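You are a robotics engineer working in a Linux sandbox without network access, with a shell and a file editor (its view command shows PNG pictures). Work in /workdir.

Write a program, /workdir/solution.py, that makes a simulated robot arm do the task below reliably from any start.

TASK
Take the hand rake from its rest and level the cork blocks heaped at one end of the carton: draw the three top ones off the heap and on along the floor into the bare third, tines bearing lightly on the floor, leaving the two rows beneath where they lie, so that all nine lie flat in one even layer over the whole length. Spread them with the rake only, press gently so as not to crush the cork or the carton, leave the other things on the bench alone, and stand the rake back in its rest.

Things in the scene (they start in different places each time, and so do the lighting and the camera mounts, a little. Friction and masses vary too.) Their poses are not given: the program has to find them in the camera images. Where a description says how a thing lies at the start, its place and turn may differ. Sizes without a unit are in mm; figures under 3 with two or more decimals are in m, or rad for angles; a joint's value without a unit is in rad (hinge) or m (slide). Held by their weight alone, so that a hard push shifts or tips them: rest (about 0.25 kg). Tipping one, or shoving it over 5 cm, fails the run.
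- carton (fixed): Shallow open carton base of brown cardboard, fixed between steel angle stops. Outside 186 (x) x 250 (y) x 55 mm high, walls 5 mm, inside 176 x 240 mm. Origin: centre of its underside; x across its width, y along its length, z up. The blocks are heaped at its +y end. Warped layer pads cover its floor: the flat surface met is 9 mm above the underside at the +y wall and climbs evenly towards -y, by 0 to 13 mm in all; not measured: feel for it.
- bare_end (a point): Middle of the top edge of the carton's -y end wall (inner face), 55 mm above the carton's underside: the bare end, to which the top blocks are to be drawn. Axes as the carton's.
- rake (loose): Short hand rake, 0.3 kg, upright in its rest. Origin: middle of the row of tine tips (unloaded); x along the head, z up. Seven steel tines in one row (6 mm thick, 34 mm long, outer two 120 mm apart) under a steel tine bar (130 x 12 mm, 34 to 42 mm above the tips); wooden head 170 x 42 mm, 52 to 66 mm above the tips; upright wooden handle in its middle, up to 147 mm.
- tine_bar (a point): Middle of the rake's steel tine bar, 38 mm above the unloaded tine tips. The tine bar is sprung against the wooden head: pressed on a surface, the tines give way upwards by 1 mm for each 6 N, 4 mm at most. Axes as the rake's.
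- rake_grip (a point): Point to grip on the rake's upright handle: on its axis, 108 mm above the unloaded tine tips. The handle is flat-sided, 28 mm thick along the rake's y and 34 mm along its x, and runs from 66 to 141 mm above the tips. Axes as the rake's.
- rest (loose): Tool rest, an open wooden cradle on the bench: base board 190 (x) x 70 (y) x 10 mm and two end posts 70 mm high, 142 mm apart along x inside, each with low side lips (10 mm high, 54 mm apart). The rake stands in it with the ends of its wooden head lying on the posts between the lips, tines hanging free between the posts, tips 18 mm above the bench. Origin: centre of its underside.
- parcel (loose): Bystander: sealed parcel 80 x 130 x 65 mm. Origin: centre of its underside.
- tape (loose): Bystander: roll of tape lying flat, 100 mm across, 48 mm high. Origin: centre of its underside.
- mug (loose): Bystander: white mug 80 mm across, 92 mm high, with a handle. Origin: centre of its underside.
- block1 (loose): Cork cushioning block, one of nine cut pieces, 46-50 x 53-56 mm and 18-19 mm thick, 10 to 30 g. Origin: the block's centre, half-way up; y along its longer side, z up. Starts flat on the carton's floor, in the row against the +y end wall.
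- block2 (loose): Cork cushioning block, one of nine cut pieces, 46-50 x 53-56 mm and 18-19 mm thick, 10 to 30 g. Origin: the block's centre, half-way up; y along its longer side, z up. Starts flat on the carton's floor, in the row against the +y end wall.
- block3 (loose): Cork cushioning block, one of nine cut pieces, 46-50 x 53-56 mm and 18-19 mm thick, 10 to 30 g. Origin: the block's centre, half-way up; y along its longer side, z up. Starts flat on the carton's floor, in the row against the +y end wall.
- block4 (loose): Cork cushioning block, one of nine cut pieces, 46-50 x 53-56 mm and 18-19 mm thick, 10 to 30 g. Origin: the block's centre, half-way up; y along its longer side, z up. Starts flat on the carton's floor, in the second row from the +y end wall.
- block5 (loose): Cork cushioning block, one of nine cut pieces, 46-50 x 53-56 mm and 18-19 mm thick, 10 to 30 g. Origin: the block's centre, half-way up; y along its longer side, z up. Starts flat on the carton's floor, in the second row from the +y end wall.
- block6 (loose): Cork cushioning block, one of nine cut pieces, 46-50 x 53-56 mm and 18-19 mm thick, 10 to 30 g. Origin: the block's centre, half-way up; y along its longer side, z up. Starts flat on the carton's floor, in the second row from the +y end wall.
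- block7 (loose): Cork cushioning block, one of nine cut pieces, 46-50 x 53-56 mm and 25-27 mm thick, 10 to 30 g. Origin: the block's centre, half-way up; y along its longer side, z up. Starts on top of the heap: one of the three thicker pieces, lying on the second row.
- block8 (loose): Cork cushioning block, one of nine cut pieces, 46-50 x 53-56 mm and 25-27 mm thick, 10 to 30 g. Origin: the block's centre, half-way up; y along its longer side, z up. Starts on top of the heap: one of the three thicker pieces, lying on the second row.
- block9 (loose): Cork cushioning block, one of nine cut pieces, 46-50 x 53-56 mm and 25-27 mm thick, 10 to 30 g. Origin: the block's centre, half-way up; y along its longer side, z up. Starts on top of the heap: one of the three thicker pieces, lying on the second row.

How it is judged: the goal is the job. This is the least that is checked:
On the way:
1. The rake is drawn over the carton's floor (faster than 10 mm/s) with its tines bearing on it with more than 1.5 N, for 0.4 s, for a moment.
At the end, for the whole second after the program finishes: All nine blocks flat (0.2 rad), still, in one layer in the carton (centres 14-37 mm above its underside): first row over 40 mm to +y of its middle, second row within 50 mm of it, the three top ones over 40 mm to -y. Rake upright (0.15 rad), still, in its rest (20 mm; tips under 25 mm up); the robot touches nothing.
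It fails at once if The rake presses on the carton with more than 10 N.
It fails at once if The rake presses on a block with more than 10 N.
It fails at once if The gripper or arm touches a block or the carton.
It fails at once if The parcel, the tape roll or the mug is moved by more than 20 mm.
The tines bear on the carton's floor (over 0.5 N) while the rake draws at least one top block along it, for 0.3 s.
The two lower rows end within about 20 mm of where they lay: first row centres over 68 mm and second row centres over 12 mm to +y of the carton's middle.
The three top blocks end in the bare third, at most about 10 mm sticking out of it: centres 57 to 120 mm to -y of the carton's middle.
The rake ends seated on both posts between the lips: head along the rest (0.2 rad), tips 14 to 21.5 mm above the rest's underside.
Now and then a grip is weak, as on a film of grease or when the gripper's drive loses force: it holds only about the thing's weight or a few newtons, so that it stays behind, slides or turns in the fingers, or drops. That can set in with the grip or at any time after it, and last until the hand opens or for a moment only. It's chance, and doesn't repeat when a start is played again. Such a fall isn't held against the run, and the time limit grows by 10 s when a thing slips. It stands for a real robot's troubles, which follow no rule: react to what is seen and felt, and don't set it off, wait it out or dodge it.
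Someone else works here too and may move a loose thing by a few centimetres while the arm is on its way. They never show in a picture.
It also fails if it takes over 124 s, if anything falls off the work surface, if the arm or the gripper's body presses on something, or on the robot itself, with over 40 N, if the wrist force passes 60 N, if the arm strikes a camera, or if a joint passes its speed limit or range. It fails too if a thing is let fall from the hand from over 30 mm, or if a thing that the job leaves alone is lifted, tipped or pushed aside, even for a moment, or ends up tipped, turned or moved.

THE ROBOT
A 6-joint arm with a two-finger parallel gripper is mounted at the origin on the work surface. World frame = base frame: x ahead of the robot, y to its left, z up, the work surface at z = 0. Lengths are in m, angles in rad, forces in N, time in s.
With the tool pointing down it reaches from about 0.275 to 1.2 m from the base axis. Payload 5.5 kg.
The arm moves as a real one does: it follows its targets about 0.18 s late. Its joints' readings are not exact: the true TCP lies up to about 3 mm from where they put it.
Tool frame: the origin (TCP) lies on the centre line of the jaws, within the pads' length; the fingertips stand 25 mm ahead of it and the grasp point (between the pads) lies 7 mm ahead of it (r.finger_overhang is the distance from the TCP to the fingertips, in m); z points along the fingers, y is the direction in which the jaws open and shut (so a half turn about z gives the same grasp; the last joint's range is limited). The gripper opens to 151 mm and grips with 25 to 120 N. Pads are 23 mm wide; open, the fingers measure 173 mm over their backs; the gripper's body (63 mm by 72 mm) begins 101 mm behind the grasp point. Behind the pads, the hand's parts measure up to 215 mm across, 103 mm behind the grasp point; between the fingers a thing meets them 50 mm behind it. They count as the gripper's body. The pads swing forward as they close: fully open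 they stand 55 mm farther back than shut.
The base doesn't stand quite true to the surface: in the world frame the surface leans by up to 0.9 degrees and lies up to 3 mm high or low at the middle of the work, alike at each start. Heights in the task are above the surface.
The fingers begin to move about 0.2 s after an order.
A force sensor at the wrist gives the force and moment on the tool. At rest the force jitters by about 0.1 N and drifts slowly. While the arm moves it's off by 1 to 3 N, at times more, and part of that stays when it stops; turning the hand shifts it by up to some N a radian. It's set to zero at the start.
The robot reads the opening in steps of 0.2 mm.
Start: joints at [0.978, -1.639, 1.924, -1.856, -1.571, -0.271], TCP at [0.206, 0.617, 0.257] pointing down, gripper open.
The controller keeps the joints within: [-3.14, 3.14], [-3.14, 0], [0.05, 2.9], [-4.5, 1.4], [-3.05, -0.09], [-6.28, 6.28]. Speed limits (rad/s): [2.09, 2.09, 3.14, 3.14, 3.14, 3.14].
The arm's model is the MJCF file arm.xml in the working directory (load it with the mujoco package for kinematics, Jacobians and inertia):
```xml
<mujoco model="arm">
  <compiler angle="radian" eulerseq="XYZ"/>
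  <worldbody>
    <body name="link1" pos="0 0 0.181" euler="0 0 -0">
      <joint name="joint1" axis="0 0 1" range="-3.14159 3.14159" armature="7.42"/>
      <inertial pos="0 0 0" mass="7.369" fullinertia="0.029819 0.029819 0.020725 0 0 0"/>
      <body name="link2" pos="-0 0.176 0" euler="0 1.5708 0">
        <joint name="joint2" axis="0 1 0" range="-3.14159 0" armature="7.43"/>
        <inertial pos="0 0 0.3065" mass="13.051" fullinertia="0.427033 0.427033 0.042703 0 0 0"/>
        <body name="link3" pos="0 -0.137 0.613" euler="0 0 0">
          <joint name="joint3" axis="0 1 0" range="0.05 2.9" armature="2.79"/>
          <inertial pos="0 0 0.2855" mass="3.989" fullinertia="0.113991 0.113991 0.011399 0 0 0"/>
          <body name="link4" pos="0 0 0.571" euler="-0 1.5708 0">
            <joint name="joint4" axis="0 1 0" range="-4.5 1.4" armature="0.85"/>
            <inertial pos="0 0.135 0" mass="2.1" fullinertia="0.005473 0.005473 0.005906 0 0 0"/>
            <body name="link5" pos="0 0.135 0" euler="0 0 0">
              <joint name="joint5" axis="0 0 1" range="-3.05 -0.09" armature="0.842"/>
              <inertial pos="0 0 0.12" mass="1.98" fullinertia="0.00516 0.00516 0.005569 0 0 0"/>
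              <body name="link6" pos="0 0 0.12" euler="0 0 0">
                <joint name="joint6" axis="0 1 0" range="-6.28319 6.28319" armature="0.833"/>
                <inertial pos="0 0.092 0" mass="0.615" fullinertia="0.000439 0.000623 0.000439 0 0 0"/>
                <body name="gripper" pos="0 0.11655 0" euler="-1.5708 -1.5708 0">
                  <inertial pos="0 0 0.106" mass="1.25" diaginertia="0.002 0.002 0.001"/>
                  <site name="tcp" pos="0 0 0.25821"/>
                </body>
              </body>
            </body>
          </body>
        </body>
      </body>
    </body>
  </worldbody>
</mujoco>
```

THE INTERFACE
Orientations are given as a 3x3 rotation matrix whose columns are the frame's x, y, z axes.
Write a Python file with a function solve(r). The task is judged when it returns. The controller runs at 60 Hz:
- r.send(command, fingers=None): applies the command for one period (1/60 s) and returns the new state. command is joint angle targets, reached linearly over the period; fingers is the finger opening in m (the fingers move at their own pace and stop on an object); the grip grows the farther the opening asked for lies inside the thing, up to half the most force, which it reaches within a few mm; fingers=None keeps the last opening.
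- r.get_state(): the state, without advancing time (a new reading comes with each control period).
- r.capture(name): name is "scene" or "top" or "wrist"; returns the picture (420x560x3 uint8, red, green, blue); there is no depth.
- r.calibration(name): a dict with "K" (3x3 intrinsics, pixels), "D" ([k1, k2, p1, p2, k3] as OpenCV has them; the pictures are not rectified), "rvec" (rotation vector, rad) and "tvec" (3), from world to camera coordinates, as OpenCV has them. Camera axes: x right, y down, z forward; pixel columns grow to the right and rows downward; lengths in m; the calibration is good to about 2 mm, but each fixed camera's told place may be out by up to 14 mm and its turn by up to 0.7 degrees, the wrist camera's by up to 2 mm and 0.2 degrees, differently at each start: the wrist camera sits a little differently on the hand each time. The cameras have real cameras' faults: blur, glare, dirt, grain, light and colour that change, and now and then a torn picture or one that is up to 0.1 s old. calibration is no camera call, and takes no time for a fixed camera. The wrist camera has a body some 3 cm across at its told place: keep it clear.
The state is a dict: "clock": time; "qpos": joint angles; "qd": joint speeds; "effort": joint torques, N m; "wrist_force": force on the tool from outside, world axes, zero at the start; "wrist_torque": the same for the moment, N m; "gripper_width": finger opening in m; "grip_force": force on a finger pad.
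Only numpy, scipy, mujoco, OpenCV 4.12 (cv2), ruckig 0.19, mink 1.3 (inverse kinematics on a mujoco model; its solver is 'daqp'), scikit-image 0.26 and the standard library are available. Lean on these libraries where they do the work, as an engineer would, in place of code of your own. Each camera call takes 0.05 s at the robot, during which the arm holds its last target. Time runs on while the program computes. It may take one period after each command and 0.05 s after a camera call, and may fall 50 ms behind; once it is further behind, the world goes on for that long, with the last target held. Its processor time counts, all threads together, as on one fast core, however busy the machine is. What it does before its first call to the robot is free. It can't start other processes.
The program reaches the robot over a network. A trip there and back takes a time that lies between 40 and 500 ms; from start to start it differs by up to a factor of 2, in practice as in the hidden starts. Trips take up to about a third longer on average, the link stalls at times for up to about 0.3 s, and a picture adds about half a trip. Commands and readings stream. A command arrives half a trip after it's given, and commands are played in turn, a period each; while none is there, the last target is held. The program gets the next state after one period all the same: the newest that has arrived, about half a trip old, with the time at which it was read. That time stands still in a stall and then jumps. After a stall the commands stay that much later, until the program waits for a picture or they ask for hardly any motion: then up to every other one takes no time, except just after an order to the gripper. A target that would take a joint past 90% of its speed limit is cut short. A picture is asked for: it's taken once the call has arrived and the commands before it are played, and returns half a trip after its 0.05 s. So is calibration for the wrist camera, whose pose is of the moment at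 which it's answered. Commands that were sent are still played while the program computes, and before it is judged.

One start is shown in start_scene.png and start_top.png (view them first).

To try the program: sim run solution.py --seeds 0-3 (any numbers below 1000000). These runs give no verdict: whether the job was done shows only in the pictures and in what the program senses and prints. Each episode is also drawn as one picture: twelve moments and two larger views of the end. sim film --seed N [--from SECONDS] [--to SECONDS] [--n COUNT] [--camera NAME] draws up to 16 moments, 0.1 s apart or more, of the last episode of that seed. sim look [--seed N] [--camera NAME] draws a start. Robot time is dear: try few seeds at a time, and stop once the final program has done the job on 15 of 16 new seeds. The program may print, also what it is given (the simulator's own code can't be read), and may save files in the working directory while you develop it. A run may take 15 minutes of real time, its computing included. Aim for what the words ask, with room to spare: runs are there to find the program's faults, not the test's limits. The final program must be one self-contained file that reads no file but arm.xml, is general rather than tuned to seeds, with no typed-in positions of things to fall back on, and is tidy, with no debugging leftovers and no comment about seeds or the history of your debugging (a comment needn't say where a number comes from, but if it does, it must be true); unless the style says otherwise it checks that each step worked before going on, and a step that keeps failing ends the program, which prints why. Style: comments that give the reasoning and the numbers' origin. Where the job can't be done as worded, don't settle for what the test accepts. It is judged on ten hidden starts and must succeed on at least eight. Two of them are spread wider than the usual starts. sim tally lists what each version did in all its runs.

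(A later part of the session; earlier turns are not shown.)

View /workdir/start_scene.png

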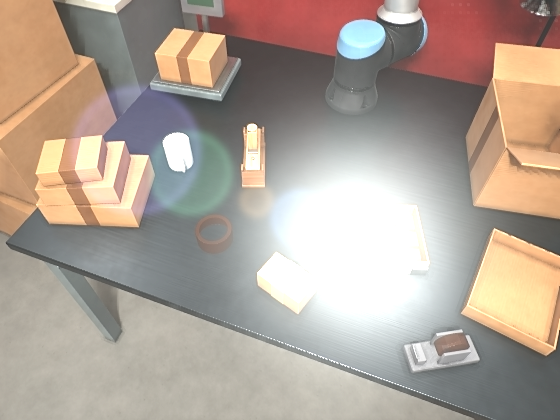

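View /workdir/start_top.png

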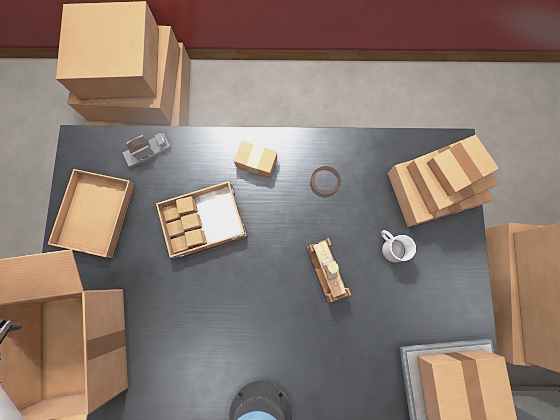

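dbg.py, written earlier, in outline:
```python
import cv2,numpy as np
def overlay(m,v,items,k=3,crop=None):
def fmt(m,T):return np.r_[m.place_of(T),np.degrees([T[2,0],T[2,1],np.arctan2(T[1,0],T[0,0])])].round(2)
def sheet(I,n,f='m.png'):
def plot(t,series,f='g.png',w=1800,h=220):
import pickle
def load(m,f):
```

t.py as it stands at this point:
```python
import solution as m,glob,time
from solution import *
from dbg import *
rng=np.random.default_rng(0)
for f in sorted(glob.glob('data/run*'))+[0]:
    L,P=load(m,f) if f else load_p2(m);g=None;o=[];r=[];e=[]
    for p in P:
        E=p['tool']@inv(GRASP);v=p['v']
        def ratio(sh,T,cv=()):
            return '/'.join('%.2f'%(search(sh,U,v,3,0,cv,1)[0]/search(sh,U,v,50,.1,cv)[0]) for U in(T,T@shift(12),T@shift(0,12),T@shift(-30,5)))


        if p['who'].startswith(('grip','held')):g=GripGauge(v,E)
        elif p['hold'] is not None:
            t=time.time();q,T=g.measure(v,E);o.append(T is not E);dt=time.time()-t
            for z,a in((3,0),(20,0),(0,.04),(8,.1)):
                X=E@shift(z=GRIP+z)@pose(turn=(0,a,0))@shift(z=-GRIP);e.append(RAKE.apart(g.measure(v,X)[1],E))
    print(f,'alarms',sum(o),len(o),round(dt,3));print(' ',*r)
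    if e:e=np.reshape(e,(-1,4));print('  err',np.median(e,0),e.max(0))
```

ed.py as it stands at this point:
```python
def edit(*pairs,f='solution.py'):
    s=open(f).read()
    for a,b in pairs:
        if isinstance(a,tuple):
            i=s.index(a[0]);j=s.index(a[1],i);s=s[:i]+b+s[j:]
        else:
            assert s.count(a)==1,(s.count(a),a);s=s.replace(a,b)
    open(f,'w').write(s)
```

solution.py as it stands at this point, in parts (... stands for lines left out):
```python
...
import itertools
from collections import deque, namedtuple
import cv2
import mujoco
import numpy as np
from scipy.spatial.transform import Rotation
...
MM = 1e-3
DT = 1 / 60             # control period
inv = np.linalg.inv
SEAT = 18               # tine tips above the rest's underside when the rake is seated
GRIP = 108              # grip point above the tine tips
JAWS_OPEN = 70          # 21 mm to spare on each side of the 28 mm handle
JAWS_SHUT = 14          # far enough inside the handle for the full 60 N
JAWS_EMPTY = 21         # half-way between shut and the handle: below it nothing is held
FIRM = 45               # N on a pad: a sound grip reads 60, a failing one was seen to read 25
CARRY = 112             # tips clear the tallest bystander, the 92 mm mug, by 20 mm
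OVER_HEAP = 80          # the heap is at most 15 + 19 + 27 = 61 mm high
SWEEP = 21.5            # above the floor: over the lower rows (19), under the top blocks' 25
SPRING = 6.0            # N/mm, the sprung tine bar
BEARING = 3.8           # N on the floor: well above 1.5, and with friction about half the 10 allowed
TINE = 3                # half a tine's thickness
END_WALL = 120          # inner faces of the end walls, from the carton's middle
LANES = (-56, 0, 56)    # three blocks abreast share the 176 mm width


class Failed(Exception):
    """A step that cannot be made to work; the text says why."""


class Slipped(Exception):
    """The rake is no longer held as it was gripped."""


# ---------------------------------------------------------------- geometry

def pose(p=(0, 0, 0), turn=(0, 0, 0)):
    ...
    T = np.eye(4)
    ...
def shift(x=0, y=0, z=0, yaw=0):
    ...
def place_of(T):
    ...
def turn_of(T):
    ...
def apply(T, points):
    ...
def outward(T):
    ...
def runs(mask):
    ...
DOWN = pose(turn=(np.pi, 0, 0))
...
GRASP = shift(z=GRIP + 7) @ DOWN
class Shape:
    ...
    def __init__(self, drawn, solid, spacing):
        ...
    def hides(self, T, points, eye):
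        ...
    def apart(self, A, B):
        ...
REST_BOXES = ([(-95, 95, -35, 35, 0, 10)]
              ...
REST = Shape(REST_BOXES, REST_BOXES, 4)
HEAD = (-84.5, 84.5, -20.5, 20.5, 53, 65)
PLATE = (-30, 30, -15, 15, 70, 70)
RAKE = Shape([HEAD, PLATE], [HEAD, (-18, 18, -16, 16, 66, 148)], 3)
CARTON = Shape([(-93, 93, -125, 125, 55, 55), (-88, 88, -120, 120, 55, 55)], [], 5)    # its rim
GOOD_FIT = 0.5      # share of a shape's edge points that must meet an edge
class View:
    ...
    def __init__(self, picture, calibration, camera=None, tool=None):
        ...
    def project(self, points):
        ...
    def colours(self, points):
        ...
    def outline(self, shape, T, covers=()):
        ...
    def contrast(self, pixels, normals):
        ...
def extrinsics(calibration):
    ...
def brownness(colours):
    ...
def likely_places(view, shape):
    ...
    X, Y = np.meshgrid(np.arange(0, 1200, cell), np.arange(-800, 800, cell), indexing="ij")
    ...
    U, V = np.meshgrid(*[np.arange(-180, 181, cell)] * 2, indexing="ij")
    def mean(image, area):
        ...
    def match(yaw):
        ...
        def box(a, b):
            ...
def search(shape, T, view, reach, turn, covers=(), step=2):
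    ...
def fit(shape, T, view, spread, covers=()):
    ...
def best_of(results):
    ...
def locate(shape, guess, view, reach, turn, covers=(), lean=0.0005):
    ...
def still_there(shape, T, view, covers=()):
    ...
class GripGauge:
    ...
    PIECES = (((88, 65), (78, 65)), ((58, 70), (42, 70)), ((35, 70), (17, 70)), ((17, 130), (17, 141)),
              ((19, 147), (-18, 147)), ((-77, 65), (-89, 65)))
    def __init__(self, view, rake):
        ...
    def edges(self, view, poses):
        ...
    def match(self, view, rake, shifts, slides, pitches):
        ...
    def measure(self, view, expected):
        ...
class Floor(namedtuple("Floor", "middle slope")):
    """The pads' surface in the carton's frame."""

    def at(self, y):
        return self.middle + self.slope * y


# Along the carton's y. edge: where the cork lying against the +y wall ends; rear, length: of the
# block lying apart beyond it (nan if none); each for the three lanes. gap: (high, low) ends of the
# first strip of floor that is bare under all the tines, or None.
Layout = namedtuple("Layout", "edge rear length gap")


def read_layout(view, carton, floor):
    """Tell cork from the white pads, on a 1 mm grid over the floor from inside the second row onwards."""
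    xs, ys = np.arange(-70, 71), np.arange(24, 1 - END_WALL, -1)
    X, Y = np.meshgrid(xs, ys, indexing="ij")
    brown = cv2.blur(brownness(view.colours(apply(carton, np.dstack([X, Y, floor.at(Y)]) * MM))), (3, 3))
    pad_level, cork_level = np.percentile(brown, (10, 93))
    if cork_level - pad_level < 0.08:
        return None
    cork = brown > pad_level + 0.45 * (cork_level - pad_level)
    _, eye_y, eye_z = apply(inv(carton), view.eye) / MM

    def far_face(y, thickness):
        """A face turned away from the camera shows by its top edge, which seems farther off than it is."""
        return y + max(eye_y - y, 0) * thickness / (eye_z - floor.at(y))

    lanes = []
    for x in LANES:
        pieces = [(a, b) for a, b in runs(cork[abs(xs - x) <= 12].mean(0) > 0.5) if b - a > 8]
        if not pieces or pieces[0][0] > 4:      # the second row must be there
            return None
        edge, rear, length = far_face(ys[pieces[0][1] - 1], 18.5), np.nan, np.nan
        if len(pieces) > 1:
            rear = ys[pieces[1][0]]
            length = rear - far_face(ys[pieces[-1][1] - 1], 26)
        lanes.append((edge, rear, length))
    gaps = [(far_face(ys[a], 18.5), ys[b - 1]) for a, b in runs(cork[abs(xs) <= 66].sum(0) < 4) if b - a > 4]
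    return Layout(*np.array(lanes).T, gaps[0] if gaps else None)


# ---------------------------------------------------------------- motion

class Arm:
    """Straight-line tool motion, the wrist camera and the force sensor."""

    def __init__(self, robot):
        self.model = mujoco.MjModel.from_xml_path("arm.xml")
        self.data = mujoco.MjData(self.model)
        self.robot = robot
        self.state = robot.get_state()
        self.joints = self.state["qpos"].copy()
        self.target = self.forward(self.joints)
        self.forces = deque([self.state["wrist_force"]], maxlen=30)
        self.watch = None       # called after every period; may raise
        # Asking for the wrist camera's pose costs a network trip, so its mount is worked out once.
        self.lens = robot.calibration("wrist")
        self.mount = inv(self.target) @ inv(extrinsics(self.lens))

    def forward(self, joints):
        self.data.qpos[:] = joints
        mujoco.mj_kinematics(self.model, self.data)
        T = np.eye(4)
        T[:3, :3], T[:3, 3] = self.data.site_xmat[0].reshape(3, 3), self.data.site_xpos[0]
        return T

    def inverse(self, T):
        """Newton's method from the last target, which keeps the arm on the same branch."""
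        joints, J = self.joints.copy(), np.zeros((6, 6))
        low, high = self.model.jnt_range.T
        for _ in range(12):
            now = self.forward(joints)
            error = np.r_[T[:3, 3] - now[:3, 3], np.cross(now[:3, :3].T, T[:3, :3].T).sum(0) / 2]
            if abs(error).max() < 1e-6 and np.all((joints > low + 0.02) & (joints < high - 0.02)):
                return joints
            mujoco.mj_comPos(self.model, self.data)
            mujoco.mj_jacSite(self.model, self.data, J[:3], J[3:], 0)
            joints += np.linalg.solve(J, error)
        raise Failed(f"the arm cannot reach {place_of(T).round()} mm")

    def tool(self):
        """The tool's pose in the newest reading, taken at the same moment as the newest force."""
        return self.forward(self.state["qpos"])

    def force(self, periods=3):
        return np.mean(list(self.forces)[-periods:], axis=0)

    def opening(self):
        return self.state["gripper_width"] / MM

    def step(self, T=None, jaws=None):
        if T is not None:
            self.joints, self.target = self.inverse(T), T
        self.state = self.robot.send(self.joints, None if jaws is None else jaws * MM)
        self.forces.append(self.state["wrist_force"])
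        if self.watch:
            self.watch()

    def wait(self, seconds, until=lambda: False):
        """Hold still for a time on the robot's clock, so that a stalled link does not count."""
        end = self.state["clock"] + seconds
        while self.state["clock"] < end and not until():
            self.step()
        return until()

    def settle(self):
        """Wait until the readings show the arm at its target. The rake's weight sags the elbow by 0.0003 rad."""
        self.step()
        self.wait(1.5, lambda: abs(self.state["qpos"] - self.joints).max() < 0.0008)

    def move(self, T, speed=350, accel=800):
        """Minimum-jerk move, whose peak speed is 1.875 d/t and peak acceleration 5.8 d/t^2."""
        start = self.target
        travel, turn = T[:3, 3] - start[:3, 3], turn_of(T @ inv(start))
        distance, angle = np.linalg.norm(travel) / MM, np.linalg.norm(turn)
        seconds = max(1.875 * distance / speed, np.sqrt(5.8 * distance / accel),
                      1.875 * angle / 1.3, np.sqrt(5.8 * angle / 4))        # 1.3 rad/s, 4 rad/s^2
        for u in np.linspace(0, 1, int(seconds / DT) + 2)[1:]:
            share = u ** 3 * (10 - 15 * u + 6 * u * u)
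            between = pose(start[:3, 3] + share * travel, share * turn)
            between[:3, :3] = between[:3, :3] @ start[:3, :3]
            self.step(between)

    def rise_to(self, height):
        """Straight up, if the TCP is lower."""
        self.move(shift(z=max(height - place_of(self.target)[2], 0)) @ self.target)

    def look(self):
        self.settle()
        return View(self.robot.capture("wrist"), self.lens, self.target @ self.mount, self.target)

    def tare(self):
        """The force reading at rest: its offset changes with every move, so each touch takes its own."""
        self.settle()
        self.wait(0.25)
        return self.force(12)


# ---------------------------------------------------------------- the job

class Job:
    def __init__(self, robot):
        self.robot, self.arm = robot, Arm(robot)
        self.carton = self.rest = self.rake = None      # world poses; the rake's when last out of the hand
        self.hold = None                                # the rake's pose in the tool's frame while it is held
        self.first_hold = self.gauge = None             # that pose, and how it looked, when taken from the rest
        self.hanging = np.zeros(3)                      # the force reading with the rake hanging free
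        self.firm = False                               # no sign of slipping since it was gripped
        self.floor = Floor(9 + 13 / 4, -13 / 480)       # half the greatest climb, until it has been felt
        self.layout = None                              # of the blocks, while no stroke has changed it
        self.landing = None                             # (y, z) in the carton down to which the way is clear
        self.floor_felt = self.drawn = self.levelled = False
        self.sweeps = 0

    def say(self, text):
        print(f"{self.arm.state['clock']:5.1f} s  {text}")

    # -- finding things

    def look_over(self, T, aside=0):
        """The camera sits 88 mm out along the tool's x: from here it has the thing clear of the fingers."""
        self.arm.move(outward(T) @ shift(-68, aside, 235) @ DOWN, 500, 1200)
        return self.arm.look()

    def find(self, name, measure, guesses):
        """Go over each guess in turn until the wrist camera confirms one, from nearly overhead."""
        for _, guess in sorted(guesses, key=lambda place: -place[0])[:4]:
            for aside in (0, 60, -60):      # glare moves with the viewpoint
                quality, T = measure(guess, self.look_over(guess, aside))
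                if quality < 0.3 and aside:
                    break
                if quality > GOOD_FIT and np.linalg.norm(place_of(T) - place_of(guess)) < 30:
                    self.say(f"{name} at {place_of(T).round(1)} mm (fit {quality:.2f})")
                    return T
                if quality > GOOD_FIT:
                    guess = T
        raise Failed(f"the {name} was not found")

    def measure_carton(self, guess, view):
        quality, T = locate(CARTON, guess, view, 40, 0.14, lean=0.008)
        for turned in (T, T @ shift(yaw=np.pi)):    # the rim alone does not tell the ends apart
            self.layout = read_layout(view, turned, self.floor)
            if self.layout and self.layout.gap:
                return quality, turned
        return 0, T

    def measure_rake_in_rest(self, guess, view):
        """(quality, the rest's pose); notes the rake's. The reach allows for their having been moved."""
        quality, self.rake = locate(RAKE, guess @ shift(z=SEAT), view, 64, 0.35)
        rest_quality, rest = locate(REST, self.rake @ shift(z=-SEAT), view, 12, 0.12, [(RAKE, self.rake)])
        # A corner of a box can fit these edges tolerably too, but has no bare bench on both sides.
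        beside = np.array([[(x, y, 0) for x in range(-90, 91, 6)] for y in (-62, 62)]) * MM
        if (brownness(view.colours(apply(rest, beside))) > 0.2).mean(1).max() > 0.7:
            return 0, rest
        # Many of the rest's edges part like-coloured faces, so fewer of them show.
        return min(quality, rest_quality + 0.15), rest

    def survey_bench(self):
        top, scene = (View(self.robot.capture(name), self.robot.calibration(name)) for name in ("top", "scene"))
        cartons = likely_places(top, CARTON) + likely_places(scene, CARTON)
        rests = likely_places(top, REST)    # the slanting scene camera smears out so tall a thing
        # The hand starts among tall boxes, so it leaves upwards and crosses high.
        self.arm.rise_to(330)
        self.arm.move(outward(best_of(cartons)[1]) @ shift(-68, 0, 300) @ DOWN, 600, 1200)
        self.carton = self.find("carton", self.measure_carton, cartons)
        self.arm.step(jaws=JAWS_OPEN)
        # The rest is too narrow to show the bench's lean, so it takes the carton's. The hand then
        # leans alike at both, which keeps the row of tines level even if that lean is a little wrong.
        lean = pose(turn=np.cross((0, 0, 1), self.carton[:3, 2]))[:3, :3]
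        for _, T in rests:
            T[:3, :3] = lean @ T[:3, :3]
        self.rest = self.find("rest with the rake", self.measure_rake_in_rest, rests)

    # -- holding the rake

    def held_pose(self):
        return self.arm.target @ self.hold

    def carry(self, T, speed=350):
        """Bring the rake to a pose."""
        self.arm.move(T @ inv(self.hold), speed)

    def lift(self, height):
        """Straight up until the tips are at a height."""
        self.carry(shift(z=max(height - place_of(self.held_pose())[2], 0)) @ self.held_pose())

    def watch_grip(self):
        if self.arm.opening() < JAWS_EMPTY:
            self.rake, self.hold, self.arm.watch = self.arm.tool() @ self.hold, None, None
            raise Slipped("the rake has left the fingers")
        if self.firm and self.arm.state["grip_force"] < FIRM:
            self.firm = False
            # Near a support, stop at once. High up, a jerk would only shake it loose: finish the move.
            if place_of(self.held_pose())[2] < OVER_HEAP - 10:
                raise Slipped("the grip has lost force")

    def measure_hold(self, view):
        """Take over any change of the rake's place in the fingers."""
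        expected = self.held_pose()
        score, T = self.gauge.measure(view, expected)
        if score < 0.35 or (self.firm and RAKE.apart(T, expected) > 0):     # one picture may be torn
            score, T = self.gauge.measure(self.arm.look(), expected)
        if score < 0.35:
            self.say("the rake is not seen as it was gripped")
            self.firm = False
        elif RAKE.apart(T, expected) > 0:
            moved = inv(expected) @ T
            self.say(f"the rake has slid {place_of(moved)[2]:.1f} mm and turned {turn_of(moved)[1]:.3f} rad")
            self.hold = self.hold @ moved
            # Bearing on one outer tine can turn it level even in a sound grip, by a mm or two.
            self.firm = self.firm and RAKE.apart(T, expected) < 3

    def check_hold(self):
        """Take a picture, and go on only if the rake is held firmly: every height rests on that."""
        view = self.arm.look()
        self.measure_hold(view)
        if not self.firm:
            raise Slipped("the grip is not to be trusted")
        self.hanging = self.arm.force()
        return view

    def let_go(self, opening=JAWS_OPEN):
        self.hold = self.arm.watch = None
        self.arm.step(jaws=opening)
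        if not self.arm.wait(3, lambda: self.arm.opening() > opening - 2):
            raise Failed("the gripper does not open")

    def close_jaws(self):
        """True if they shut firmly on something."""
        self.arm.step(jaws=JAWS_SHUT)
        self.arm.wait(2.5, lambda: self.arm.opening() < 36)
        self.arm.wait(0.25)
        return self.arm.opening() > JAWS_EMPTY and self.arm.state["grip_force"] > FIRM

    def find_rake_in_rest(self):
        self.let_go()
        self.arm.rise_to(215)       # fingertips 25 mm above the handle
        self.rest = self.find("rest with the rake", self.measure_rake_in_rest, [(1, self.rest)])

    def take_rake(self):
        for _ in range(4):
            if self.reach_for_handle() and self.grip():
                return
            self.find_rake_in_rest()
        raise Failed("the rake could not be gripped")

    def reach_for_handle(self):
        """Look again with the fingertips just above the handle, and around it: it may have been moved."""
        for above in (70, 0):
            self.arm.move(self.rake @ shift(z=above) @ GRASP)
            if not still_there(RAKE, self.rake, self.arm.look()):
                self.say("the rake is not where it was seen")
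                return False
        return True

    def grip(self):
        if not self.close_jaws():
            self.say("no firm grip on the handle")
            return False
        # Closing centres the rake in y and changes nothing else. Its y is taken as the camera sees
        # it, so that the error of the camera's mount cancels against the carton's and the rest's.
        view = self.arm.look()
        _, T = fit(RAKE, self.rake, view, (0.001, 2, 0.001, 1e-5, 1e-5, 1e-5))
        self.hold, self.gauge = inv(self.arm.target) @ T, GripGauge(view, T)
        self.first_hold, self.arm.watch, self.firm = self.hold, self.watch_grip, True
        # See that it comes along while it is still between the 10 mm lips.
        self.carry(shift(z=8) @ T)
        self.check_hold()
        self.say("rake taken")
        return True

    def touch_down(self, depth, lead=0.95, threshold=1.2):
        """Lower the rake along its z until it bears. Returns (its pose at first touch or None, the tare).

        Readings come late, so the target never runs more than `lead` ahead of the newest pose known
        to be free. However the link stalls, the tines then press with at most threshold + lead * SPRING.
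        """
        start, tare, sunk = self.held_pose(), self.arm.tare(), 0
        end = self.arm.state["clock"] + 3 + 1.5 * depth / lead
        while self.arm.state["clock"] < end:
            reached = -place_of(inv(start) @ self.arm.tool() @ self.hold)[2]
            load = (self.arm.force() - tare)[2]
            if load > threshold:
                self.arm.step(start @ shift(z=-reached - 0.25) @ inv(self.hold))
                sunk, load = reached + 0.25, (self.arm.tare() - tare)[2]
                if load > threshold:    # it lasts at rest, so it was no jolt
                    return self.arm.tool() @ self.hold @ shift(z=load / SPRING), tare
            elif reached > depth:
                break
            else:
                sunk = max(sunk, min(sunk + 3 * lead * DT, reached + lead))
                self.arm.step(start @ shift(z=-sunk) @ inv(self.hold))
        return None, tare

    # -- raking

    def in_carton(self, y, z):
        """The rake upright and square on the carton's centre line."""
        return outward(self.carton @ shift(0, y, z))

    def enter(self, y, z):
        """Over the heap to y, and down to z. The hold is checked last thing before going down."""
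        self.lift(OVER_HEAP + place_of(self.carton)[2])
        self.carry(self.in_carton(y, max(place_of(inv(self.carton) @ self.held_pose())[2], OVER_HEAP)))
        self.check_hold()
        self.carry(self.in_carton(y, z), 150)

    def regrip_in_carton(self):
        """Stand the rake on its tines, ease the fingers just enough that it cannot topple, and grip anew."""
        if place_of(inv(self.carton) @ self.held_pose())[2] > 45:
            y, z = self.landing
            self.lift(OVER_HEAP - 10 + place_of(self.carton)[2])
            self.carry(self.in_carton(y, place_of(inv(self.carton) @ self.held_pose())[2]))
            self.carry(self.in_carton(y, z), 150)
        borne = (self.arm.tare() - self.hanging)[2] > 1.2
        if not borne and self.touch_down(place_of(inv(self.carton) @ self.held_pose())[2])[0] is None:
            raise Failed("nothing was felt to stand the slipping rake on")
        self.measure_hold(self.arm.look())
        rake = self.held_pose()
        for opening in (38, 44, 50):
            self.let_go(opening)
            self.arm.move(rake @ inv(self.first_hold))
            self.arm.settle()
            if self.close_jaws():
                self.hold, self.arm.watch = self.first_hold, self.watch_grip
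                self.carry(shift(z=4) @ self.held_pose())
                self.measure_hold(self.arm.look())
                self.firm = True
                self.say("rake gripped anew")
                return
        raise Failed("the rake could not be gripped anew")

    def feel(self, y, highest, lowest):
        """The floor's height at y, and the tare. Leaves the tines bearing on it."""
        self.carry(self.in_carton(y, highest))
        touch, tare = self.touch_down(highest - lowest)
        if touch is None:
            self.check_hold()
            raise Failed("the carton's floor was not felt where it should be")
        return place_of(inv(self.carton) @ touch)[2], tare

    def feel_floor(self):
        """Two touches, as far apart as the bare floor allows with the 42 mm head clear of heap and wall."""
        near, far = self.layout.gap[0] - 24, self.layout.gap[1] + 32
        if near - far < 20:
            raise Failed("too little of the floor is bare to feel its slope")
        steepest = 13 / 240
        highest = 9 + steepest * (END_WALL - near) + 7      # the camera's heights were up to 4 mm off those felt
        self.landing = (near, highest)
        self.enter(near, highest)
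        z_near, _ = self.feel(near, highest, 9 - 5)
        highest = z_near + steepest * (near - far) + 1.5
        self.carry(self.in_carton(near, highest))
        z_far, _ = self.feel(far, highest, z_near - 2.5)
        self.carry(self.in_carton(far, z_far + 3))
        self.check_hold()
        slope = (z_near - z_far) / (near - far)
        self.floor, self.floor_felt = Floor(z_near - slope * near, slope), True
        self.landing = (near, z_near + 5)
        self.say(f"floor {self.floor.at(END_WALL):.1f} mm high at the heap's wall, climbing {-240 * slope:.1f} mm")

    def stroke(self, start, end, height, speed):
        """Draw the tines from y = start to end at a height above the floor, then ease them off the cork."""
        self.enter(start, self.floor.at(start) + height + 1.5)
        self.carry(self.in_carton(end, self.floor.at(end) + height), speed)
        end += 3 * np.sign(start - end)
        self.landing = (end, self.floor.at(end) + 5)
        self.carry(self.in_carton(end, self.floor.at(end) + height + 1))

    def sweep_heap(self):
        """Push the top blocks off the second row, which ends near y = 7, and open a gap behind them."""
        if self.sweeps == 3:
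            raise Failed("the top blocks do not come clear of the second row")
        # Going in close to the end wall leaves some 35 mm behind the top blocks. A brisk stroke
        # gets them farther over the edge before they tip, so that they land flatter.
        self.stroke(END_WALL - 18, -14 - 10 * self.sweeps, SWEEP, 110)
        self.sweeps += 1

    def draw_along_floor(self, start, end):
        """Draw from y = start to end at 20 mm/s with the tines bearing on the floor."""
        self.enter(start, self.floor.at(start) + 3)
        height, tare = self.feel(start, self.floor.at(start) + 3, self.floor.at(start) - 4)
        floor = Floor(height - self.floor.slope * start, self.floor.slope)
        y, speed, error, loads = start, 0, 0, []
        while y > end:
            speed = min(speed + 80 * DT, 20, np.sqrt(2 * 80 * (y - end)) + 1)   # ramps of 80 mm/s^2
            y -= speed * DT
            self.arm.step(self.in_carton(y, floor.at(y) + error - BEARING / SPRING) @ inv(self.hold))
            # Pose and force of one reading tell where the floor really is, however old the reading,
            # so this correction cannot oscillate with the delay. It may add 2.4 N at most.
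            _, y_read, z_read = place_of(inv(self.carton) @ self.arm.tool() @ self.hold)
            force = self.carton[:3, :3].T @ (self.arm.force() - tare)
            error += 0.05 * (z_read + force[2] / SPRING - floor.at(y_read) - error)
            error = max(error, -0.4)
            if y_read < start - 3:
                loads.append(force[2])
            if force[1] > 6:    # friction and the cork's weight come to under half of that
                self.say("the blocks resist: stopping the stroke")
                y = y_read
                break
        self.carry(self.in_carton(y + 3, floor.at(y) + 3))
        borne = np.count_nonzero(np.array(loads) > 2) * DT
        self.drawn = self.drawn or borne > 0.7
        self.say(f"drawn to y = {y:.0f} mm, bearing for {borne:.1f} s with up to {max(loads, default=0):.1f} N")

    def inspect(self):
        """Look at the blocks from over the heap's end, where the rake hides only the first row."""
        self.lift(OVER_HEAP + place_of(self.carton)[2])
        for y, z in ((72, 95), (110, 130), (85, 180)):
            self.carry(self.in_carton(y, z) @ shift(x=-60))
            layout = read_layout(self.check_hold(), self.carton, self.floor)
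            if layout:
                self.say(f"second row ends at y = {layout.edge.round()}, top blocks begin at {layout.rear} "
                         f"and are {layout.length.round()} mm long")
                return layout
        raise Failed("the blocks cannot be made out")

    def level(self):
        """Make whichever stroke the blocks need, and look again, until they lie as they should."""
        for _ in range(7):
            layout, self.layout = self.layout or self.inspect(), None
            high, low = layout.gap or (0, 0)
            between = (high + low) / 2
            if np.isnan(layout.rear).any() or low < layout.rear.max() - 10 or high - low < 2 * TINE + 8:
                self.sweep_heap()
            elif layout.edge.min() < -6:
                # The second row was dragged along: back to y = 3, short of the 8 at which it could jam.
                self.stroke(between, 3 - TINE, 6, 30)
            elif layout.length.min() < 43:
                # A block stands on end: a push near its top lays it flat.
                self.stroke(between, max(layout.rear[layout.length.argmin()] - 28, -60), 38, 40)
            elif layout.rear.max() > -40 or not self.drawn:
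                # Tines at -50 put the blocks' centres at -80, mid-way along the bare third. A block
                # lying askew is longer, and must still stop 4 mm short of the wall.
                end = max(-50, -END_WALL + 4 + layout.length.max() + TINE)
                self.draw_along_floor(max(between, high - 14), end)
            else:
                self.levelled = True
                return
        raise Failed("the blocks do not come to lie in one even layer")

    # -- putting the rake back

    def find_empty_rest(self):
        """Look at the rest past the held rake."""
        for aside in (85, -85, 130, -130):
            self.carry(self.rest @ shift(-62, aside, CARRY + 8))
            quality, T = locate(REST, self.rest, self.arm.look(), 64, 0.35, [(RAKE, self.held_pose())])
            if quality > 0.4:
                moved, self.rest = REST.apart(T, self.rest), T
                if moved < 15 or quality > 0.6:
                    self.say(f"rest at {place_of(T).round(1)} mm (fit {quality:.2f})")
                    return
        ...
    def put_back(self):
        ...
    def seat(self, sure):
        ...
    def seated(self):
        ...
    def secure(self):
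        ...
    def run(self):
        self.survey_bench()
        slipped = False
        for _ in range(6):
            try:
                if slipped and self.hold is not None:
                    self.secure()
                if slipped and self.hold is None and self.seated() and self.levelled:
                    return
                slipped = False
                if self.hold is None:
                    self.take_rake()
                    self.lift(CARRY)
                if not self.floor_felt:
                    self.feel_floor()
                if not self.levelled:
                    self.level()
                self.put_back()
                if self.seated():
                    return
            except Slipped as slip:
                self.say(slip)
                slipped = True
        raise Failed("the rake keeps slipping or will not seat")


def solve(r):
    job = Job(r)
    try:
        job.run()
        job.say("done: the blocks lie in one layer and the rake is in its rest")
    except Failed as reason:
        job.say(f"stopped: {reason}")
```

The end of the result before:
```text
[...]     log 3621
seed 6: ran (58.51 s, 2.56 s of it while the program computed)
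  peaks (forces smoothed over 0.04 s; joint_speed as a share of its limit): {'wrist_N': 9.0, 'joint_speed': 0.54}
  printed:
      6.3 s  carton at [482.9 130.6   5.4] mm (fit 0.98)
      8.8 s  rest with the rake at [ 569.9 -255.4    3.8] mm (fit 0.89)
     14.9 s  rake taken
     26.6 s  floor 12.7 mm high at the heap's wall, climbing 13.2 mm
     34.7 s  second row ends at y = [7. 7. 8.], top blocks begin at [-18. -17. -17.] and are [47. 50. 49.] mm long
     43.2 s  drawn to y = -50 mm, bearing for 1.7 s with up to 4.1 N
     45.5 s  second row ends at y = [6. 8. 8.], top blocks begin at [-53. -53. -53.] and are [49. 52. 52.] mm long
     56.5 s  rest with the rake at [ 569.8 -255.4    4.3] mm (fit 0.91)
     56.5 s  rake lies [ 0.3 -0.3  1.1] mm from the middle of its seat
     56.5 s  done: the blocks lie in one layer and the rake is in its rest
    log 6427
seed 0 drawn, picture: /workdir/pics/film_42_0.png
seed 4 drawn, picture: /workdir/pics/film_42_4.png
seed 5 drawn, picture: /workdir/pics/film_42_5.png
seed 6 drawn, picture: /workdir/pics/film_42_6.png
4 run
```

```bash
cd /workdir; cat > t.py <<'E'
import solution as m,glob
from solution import *
from dbg import *
L,P=load(m,'data/run_5560.pkl')
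I=[p['im'][...,::-1] for p in P if 'inspect' in p['who'] or 'look_over' in p['who']][:6]
L,P=load(m,'data/run_3621.pkl')
print([(p['t'],p['who']) for p in P])
J=[p for p in P if 15<p['t']<57]
I+=[cv2.resize(p['im'][85:325,115:435,::-1],(560,420),interpolation=cv2.INTER_CUBIC) for p in J[:6]]
sheet(I,3)
L=[x for x in L if 14<x[1]['clock']<92]
t=np.array([s['clock'] for q,s in L]);plot(t,[(k,[s[k] for q,s in L]) for k in('wrist_force','wrist_torque','grip_force')],h=300)
E
python t.py
```

View /workdir/m.png

View /workdir/g.png

```text
[(0.0, 'survey_bench<run'), (0.0, 'survey_bench<run'), (7.0, 'look_over<find'), (9.9833, 'look_over<find'), (12.1333, 'reach_for_handle<take_rake'), (14.1167, 'reach_for_handle<take_rake'), (15.75, 'grip<take_rake'), (17.2083, 'check_hold<grip'), (21.55, 'check_hold<enter'), (22.2167, 'secure<run'), (33.4167, 'regrip_in_carton<secure'), (37.1833, 'regrip_in_carton<secure'), (39.3917, 'check_hold<enter'), (55.3833, 'check_hold<feel_floor'), (58.6333, 'check_hold<enter'), (64.2167, 'check_hold<inspect'), (66.3917, 'check_hold<enter'), (76.1, 'check_hold<inspect'), (80.5333, 'put_back<run'), (90.6167, 'look_over<find')]
```

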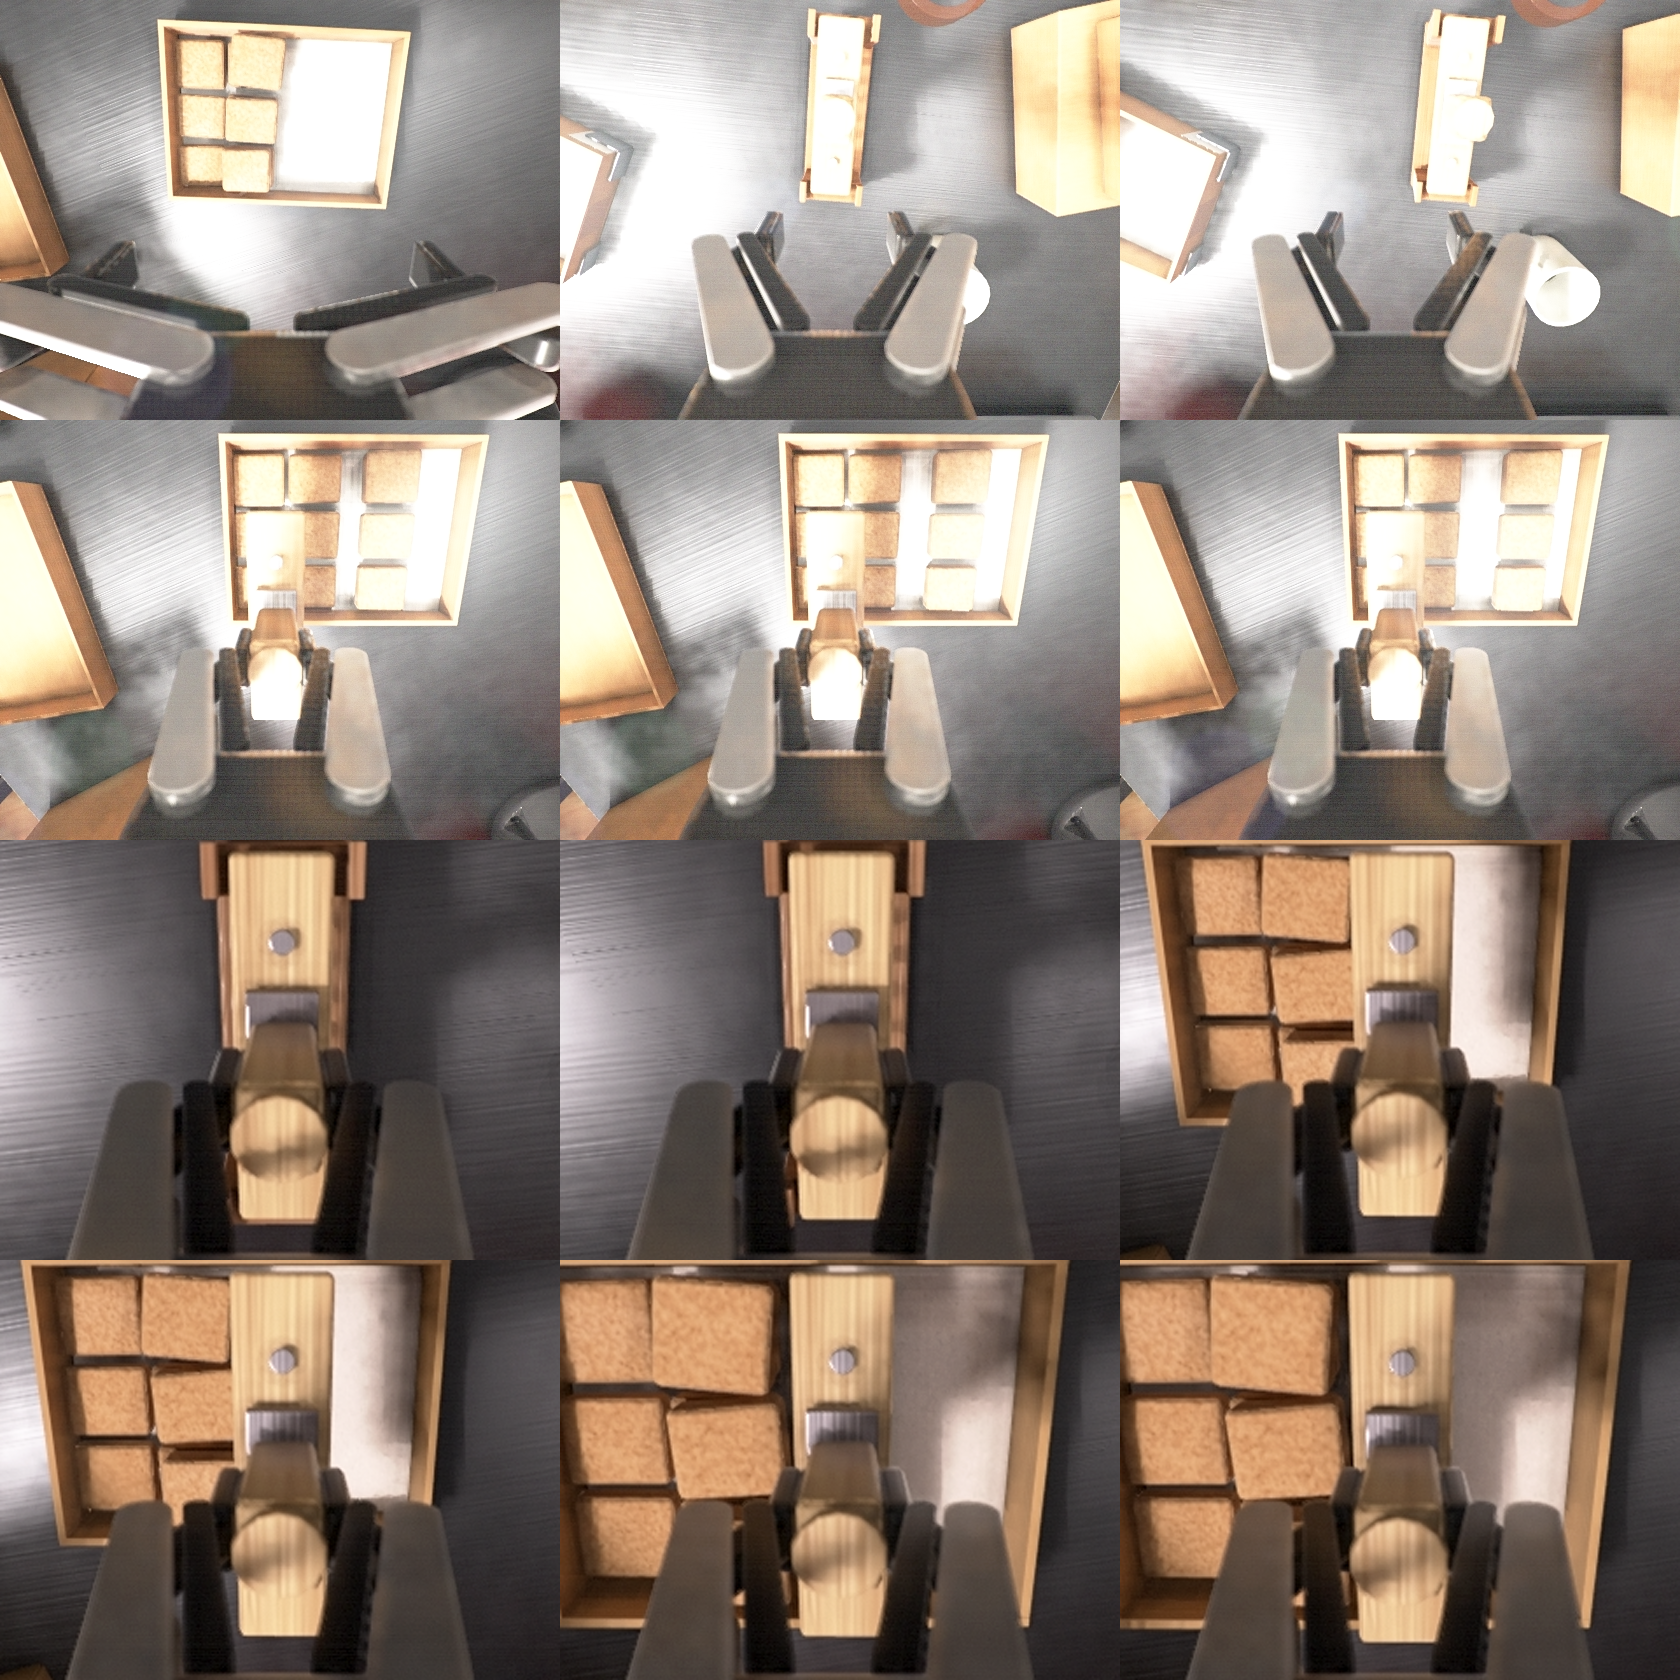

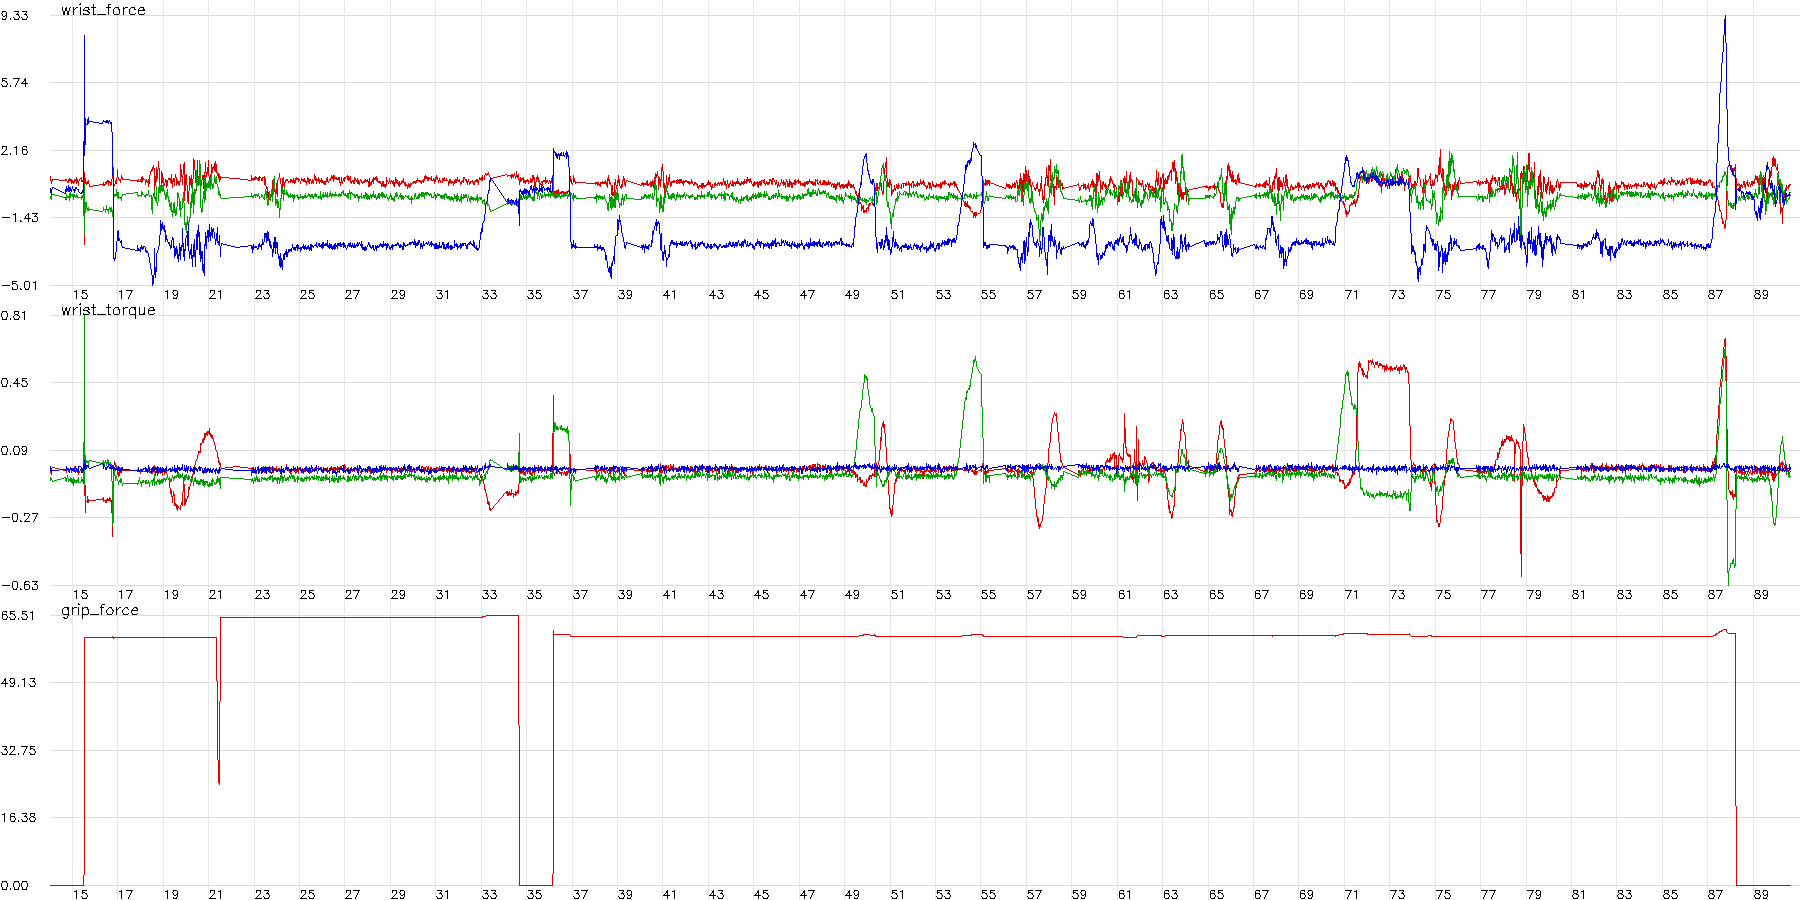

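```bash
cd /workdir; python - <<'E'
from ed import edit
edit((('    brown = cv2.blur(brownness','    _, eye_y'),'''    colours = cv2.blur(view.colours(apply(carton, np.dstack([X, Y, floor.at(Y)]) * MM)), (3, 3))
    brown, headroom = brownness(colours), 1 - colours[..., 2] / 255
    pad_level, cork_level = np.percentile(brown, (10, 93))
    if cork_level - pad_level < 0.06:
        return None
    # Over-exposed cork fades towards white, so the brighter a spot, the less brown it need be.
    cork = brown > pad_level + np.clip(0.55 * headroom, 0.025, 0.42 * (cork_level - pad_level))
'''),
(('''        self.hold, self.gauge = inv''','''        self.say("rake taken")'''),'''        self.hold = self.first_hold = inv(self.arm.target) @ T
        self.gauge, self.arm.watch, self.firm = GripGauge(view, T), self.watch_grip, True
        # See that it comes along while it is still between the 10 mm lips.
        self.carry(shift(z=8) @ T)
        view = self.arm.look()
        if RAKE.apart(self.gauge.measure(view, self.held_pose())[1], self.held_pose()) > 4.5:
            raise Slipped("the rake has stayed behind")
        # This picture is the better reference: the rest's post no longer shows behind the head.
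        self.gauge, self.hanging = GripGauge(view, self.held_pose()), self.arm.force()
'''),
("+ 7      # the camera's heights were up to 4 mm off those felt","+ 9      # twice the camera's worst error against felt heights"),
(('    def inspect','    # -- putting'),'''    def inspect(self):
        """Look at the blocks from over the heap's end, where the rake hides only the first row."""
        self.lift(OVER_HEAP + place_of(self.carton)[2])
        seen = []
        for y, z in ((72, 95), (125, 150), (85, 200)):      # if they look amiss it may be glare: try another view
            self.carry(self.in_carton(y, z) @ shift(x=-60))
            layout = read_layout(self.check_hold(), self.carton, self.floor)
            if layout:
                self.say(f"second row ends at y = {layout.edge.round()}, top blocks begin at {layout.rear} "
                         f"and are {layout.length.round()} mm long")
                seen.append((np.sum(layout.length > LYING) + layout.parted(), layout))
                if seen[-1][0] == len(LANES) + 1:
                    break
        if not seen:
            raise Failed("the blocks cannot be made out")
        return best_of(seen)[1]

    def level(self):
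        """Make whichever stroke the blocks need, and look again, until they lie as they should."""
        toppled = False
        for _ in range(6):
            layout, self.layout = self.layout or self.inspect(), None
            if not layout.parted():
                self.sweep_heap()
                continue
            entry = max(np.mean(layout.gap), layout.gap[0] - 14)
            if layout.edge.min() < -6:
                # The second row was dragged along: back to y = 3, short of the 8 at which it could jam.
                self.stroke(entry, 3 - TINE, 6, 30)
            elif layout.length.min() <= LYING and not toppled:
                # A block stands on end: a push near its top, above the lying ones, lays it flat.
                self.stroke(entry, max(layout.rear[layout.length.argmin()] - 28, -60), 38, 40)
                toppled = True
            elif layout.rear.max() > -END_WALL / 3 or not self.drawn:
                # Tines at -50 put the blocks' centres at -80, mid-way along the bare third. A block
                # lying askew is longer, and must still stop well short of the wall.
                self.draw_along_floor(entry, max(-50, -END_WALL + 8 + layout.length.max() + TINE))
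            else:
                self.levelled = True
                return
        raise Failed("the blocks do not come to lie in one even layer")

'''),
(('# Along the carton\'s y. edge','def read_layout'),'''class Layout(namedtuple("Layout", "edge rear length gap")):
    """Where the blocks lie along the carton's y.

    For each lane, edge is where the cork lying against the +y wall ends, and rear and length are
    those of the block lying apart beyond it (nan if none). gap holds the (high, low) ends of the
    first strip of floor that is bare under all the tines, or None.
    """

    def parted(self):
        """Whether all three top blocks lie beyond a gap that takes the tines with 4 mm to spare each side."""
        high, low = self.gap or (0, 0)
        return bool(high - low >= 2 * (TINE + 4) and np.all(self.rear < low + 10))


'''),
("\n\n\nclass Failed","\nLYING = 41              # a block shows 53 mm or more of length when flat, 27 at most when on end\n\n\nclass Failed"),
('''        job.say(f"stopped: {reason}")
''','''        job.say(f"stopped: {reason}")
        job.tidy_up()
'''),
('''will not seat")
''','''will not seat")

    def tidy_up(self):
        """After giving up, do not end with the rake left in the air."""
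        try:
            if self.hold is not None:
                self.put_back()
                self.arm.rise_to(CLEAR)
        except (Failed, Slipped) as reason:
            self.say(f"nor could the rake be put back: {reason}")
'''),
("self.arm.rise_to(215)       # fingertips 25 mm above the handle","self.arm.rise_to(CLEAR)"),
("OVER_HEAP = 80 ","CLEAR = 215             # TCP height with the fingertips 25 mm above the seated rake's handle\nOVER_HEAP = 80 "),
("                slipped = True\n","                slipped, self.firm = True, False\n"),
)
E
cat > t_lay.py <<'E'
import solution as m,glob
from solution import *
from dbg import *
for f in sorted(glob.glob('data/run*')):
    L,P=load(m,f);C=P[-1]['carton'];print(f,fmt(m,C),'rest in carton z',[place_of(inv(C)@p['rest'])[2].round(1) for p in P[-1:]])
    for k,p in enumerate(P):
        if 'inspect' in p['who'] or k==2:
            l=read_layout(p['v'],C,Floor(*p['floor']));print('   ',l and (l.edge.round(),l.rear,l.length.round(),np.round(l.gap or 0),l.parted()))
E
python t_lay.py | sed 's/array//g'
```

```text
data/run_2303.pkl [464.04 193.28   5.98  -0.46   0.21   3.44] rest in carton z [np.float64(-0.2)]
    (([4., 4., 5.]), ([nan, nan, nan]), ([nan, nan, nan]), ([   3., -116.]), False)
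    (([5., 5., 5.]), ([-18., -18., -17.]), ([49., 50., 51.]), ([  4., -15.]), True)
    (([5., 5., 6.]), ([-53., -53., -52.]), ([53., 53., 54.]), ([  4., -50.]), True)
data/run_2510.pkl [472.64 171.91   3.02  -0.54   0.27 -19.43] rest in carton z [np.float64(2.1)]
    (([ 4., -1.,  0.]), ([nan, nan, nan]), ([nan, nan, nan]), ([  -2., -118.]), False)
    (([6., 5., 5.]), ([-17., -17., -16.]), ([52., 53., 53.]), ([  3., -15.]), True)
    (([5., 4., 5.]), ([-53., -53., -52.]), ([53., 53., 54.]), ([  3., -51.]), True)
data/run_3234.pkl [593.83 251.17   4.4   -0.25   0.4   20.34] rest in carton z [np.float64(0.1)]
    (([3., 3., 4.]), ([nan, nan, nan]), ([nan, nan, nan]), ([   1., -118.]), False)
    (([6., 6., 7.]), ([-17., -18., -17.]), ([50., 51., 51.]), ([  5., -16.]), True)
    (([7., 6., 7.]), ([-53., -53., -53.]), ([50., 53., 53.]), ([  5., -52.]), True)
data/run_3621.pkl [564.69 250.35   3.46  -0.4    0.2  -10.21] rest in carton z [np.float64(-0.7)]
    (([-2., -1.,  2.]), ([nan, nan, nan]), ([nan, nan, nan]), ([  -8., -116.]), False)
    (([5., 6., 5.]), ([-18., -17., -17.]), ([51., 53., 54.]), ([  3., -16.]), True)
    (([5., 6., 5.]), ([-55., -55., -55.]), ([51., 51., 51.]), ([  4., -54.]), True)
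data/run_5560.pkl [550.06 171.53   4.46  -0.27   0.22 -22.39] rest in carton z [np.float64(4.4)]
    (([ 3.,  0., -9.]), ([nan, nan, nan]), ([nan, nan, nan]), ([ -15., -118.]), False)
    (([5., 5., 5.]), ([-17., -17., -17.]), ([49., 50., 51.]), ([ -72., -114.]), False)
    (([5., 5., 5.]), ([-27., -27.,  -1.]), ([49., 50., 77.]), ([ -81., -114.]), False)
    (([6., 5., 5.]), ([-37., -38.,  -1.]), ([49., 49., 87.]), ([-10., -20.]), False)
data/run_6427.pkl [482.89 130.55   5.4   -0.25   0.33  -5.93] rest in carton z [np.float64(1.2)]
    (([ 5., -2., -2.]), ([nan, nan, nan]), ([nan, nan, nan]), ([  -4., -118.]), False)
    (([6., 7., 8.]), ([-18., -17., -17.]), ([47., 50., 49.]), ([  5., -16.]), True)
    (([6., 7., 7.]), ([-53., -53., -52.]), ([52., 52., 53.]), ([  5., -51.]), True)
```

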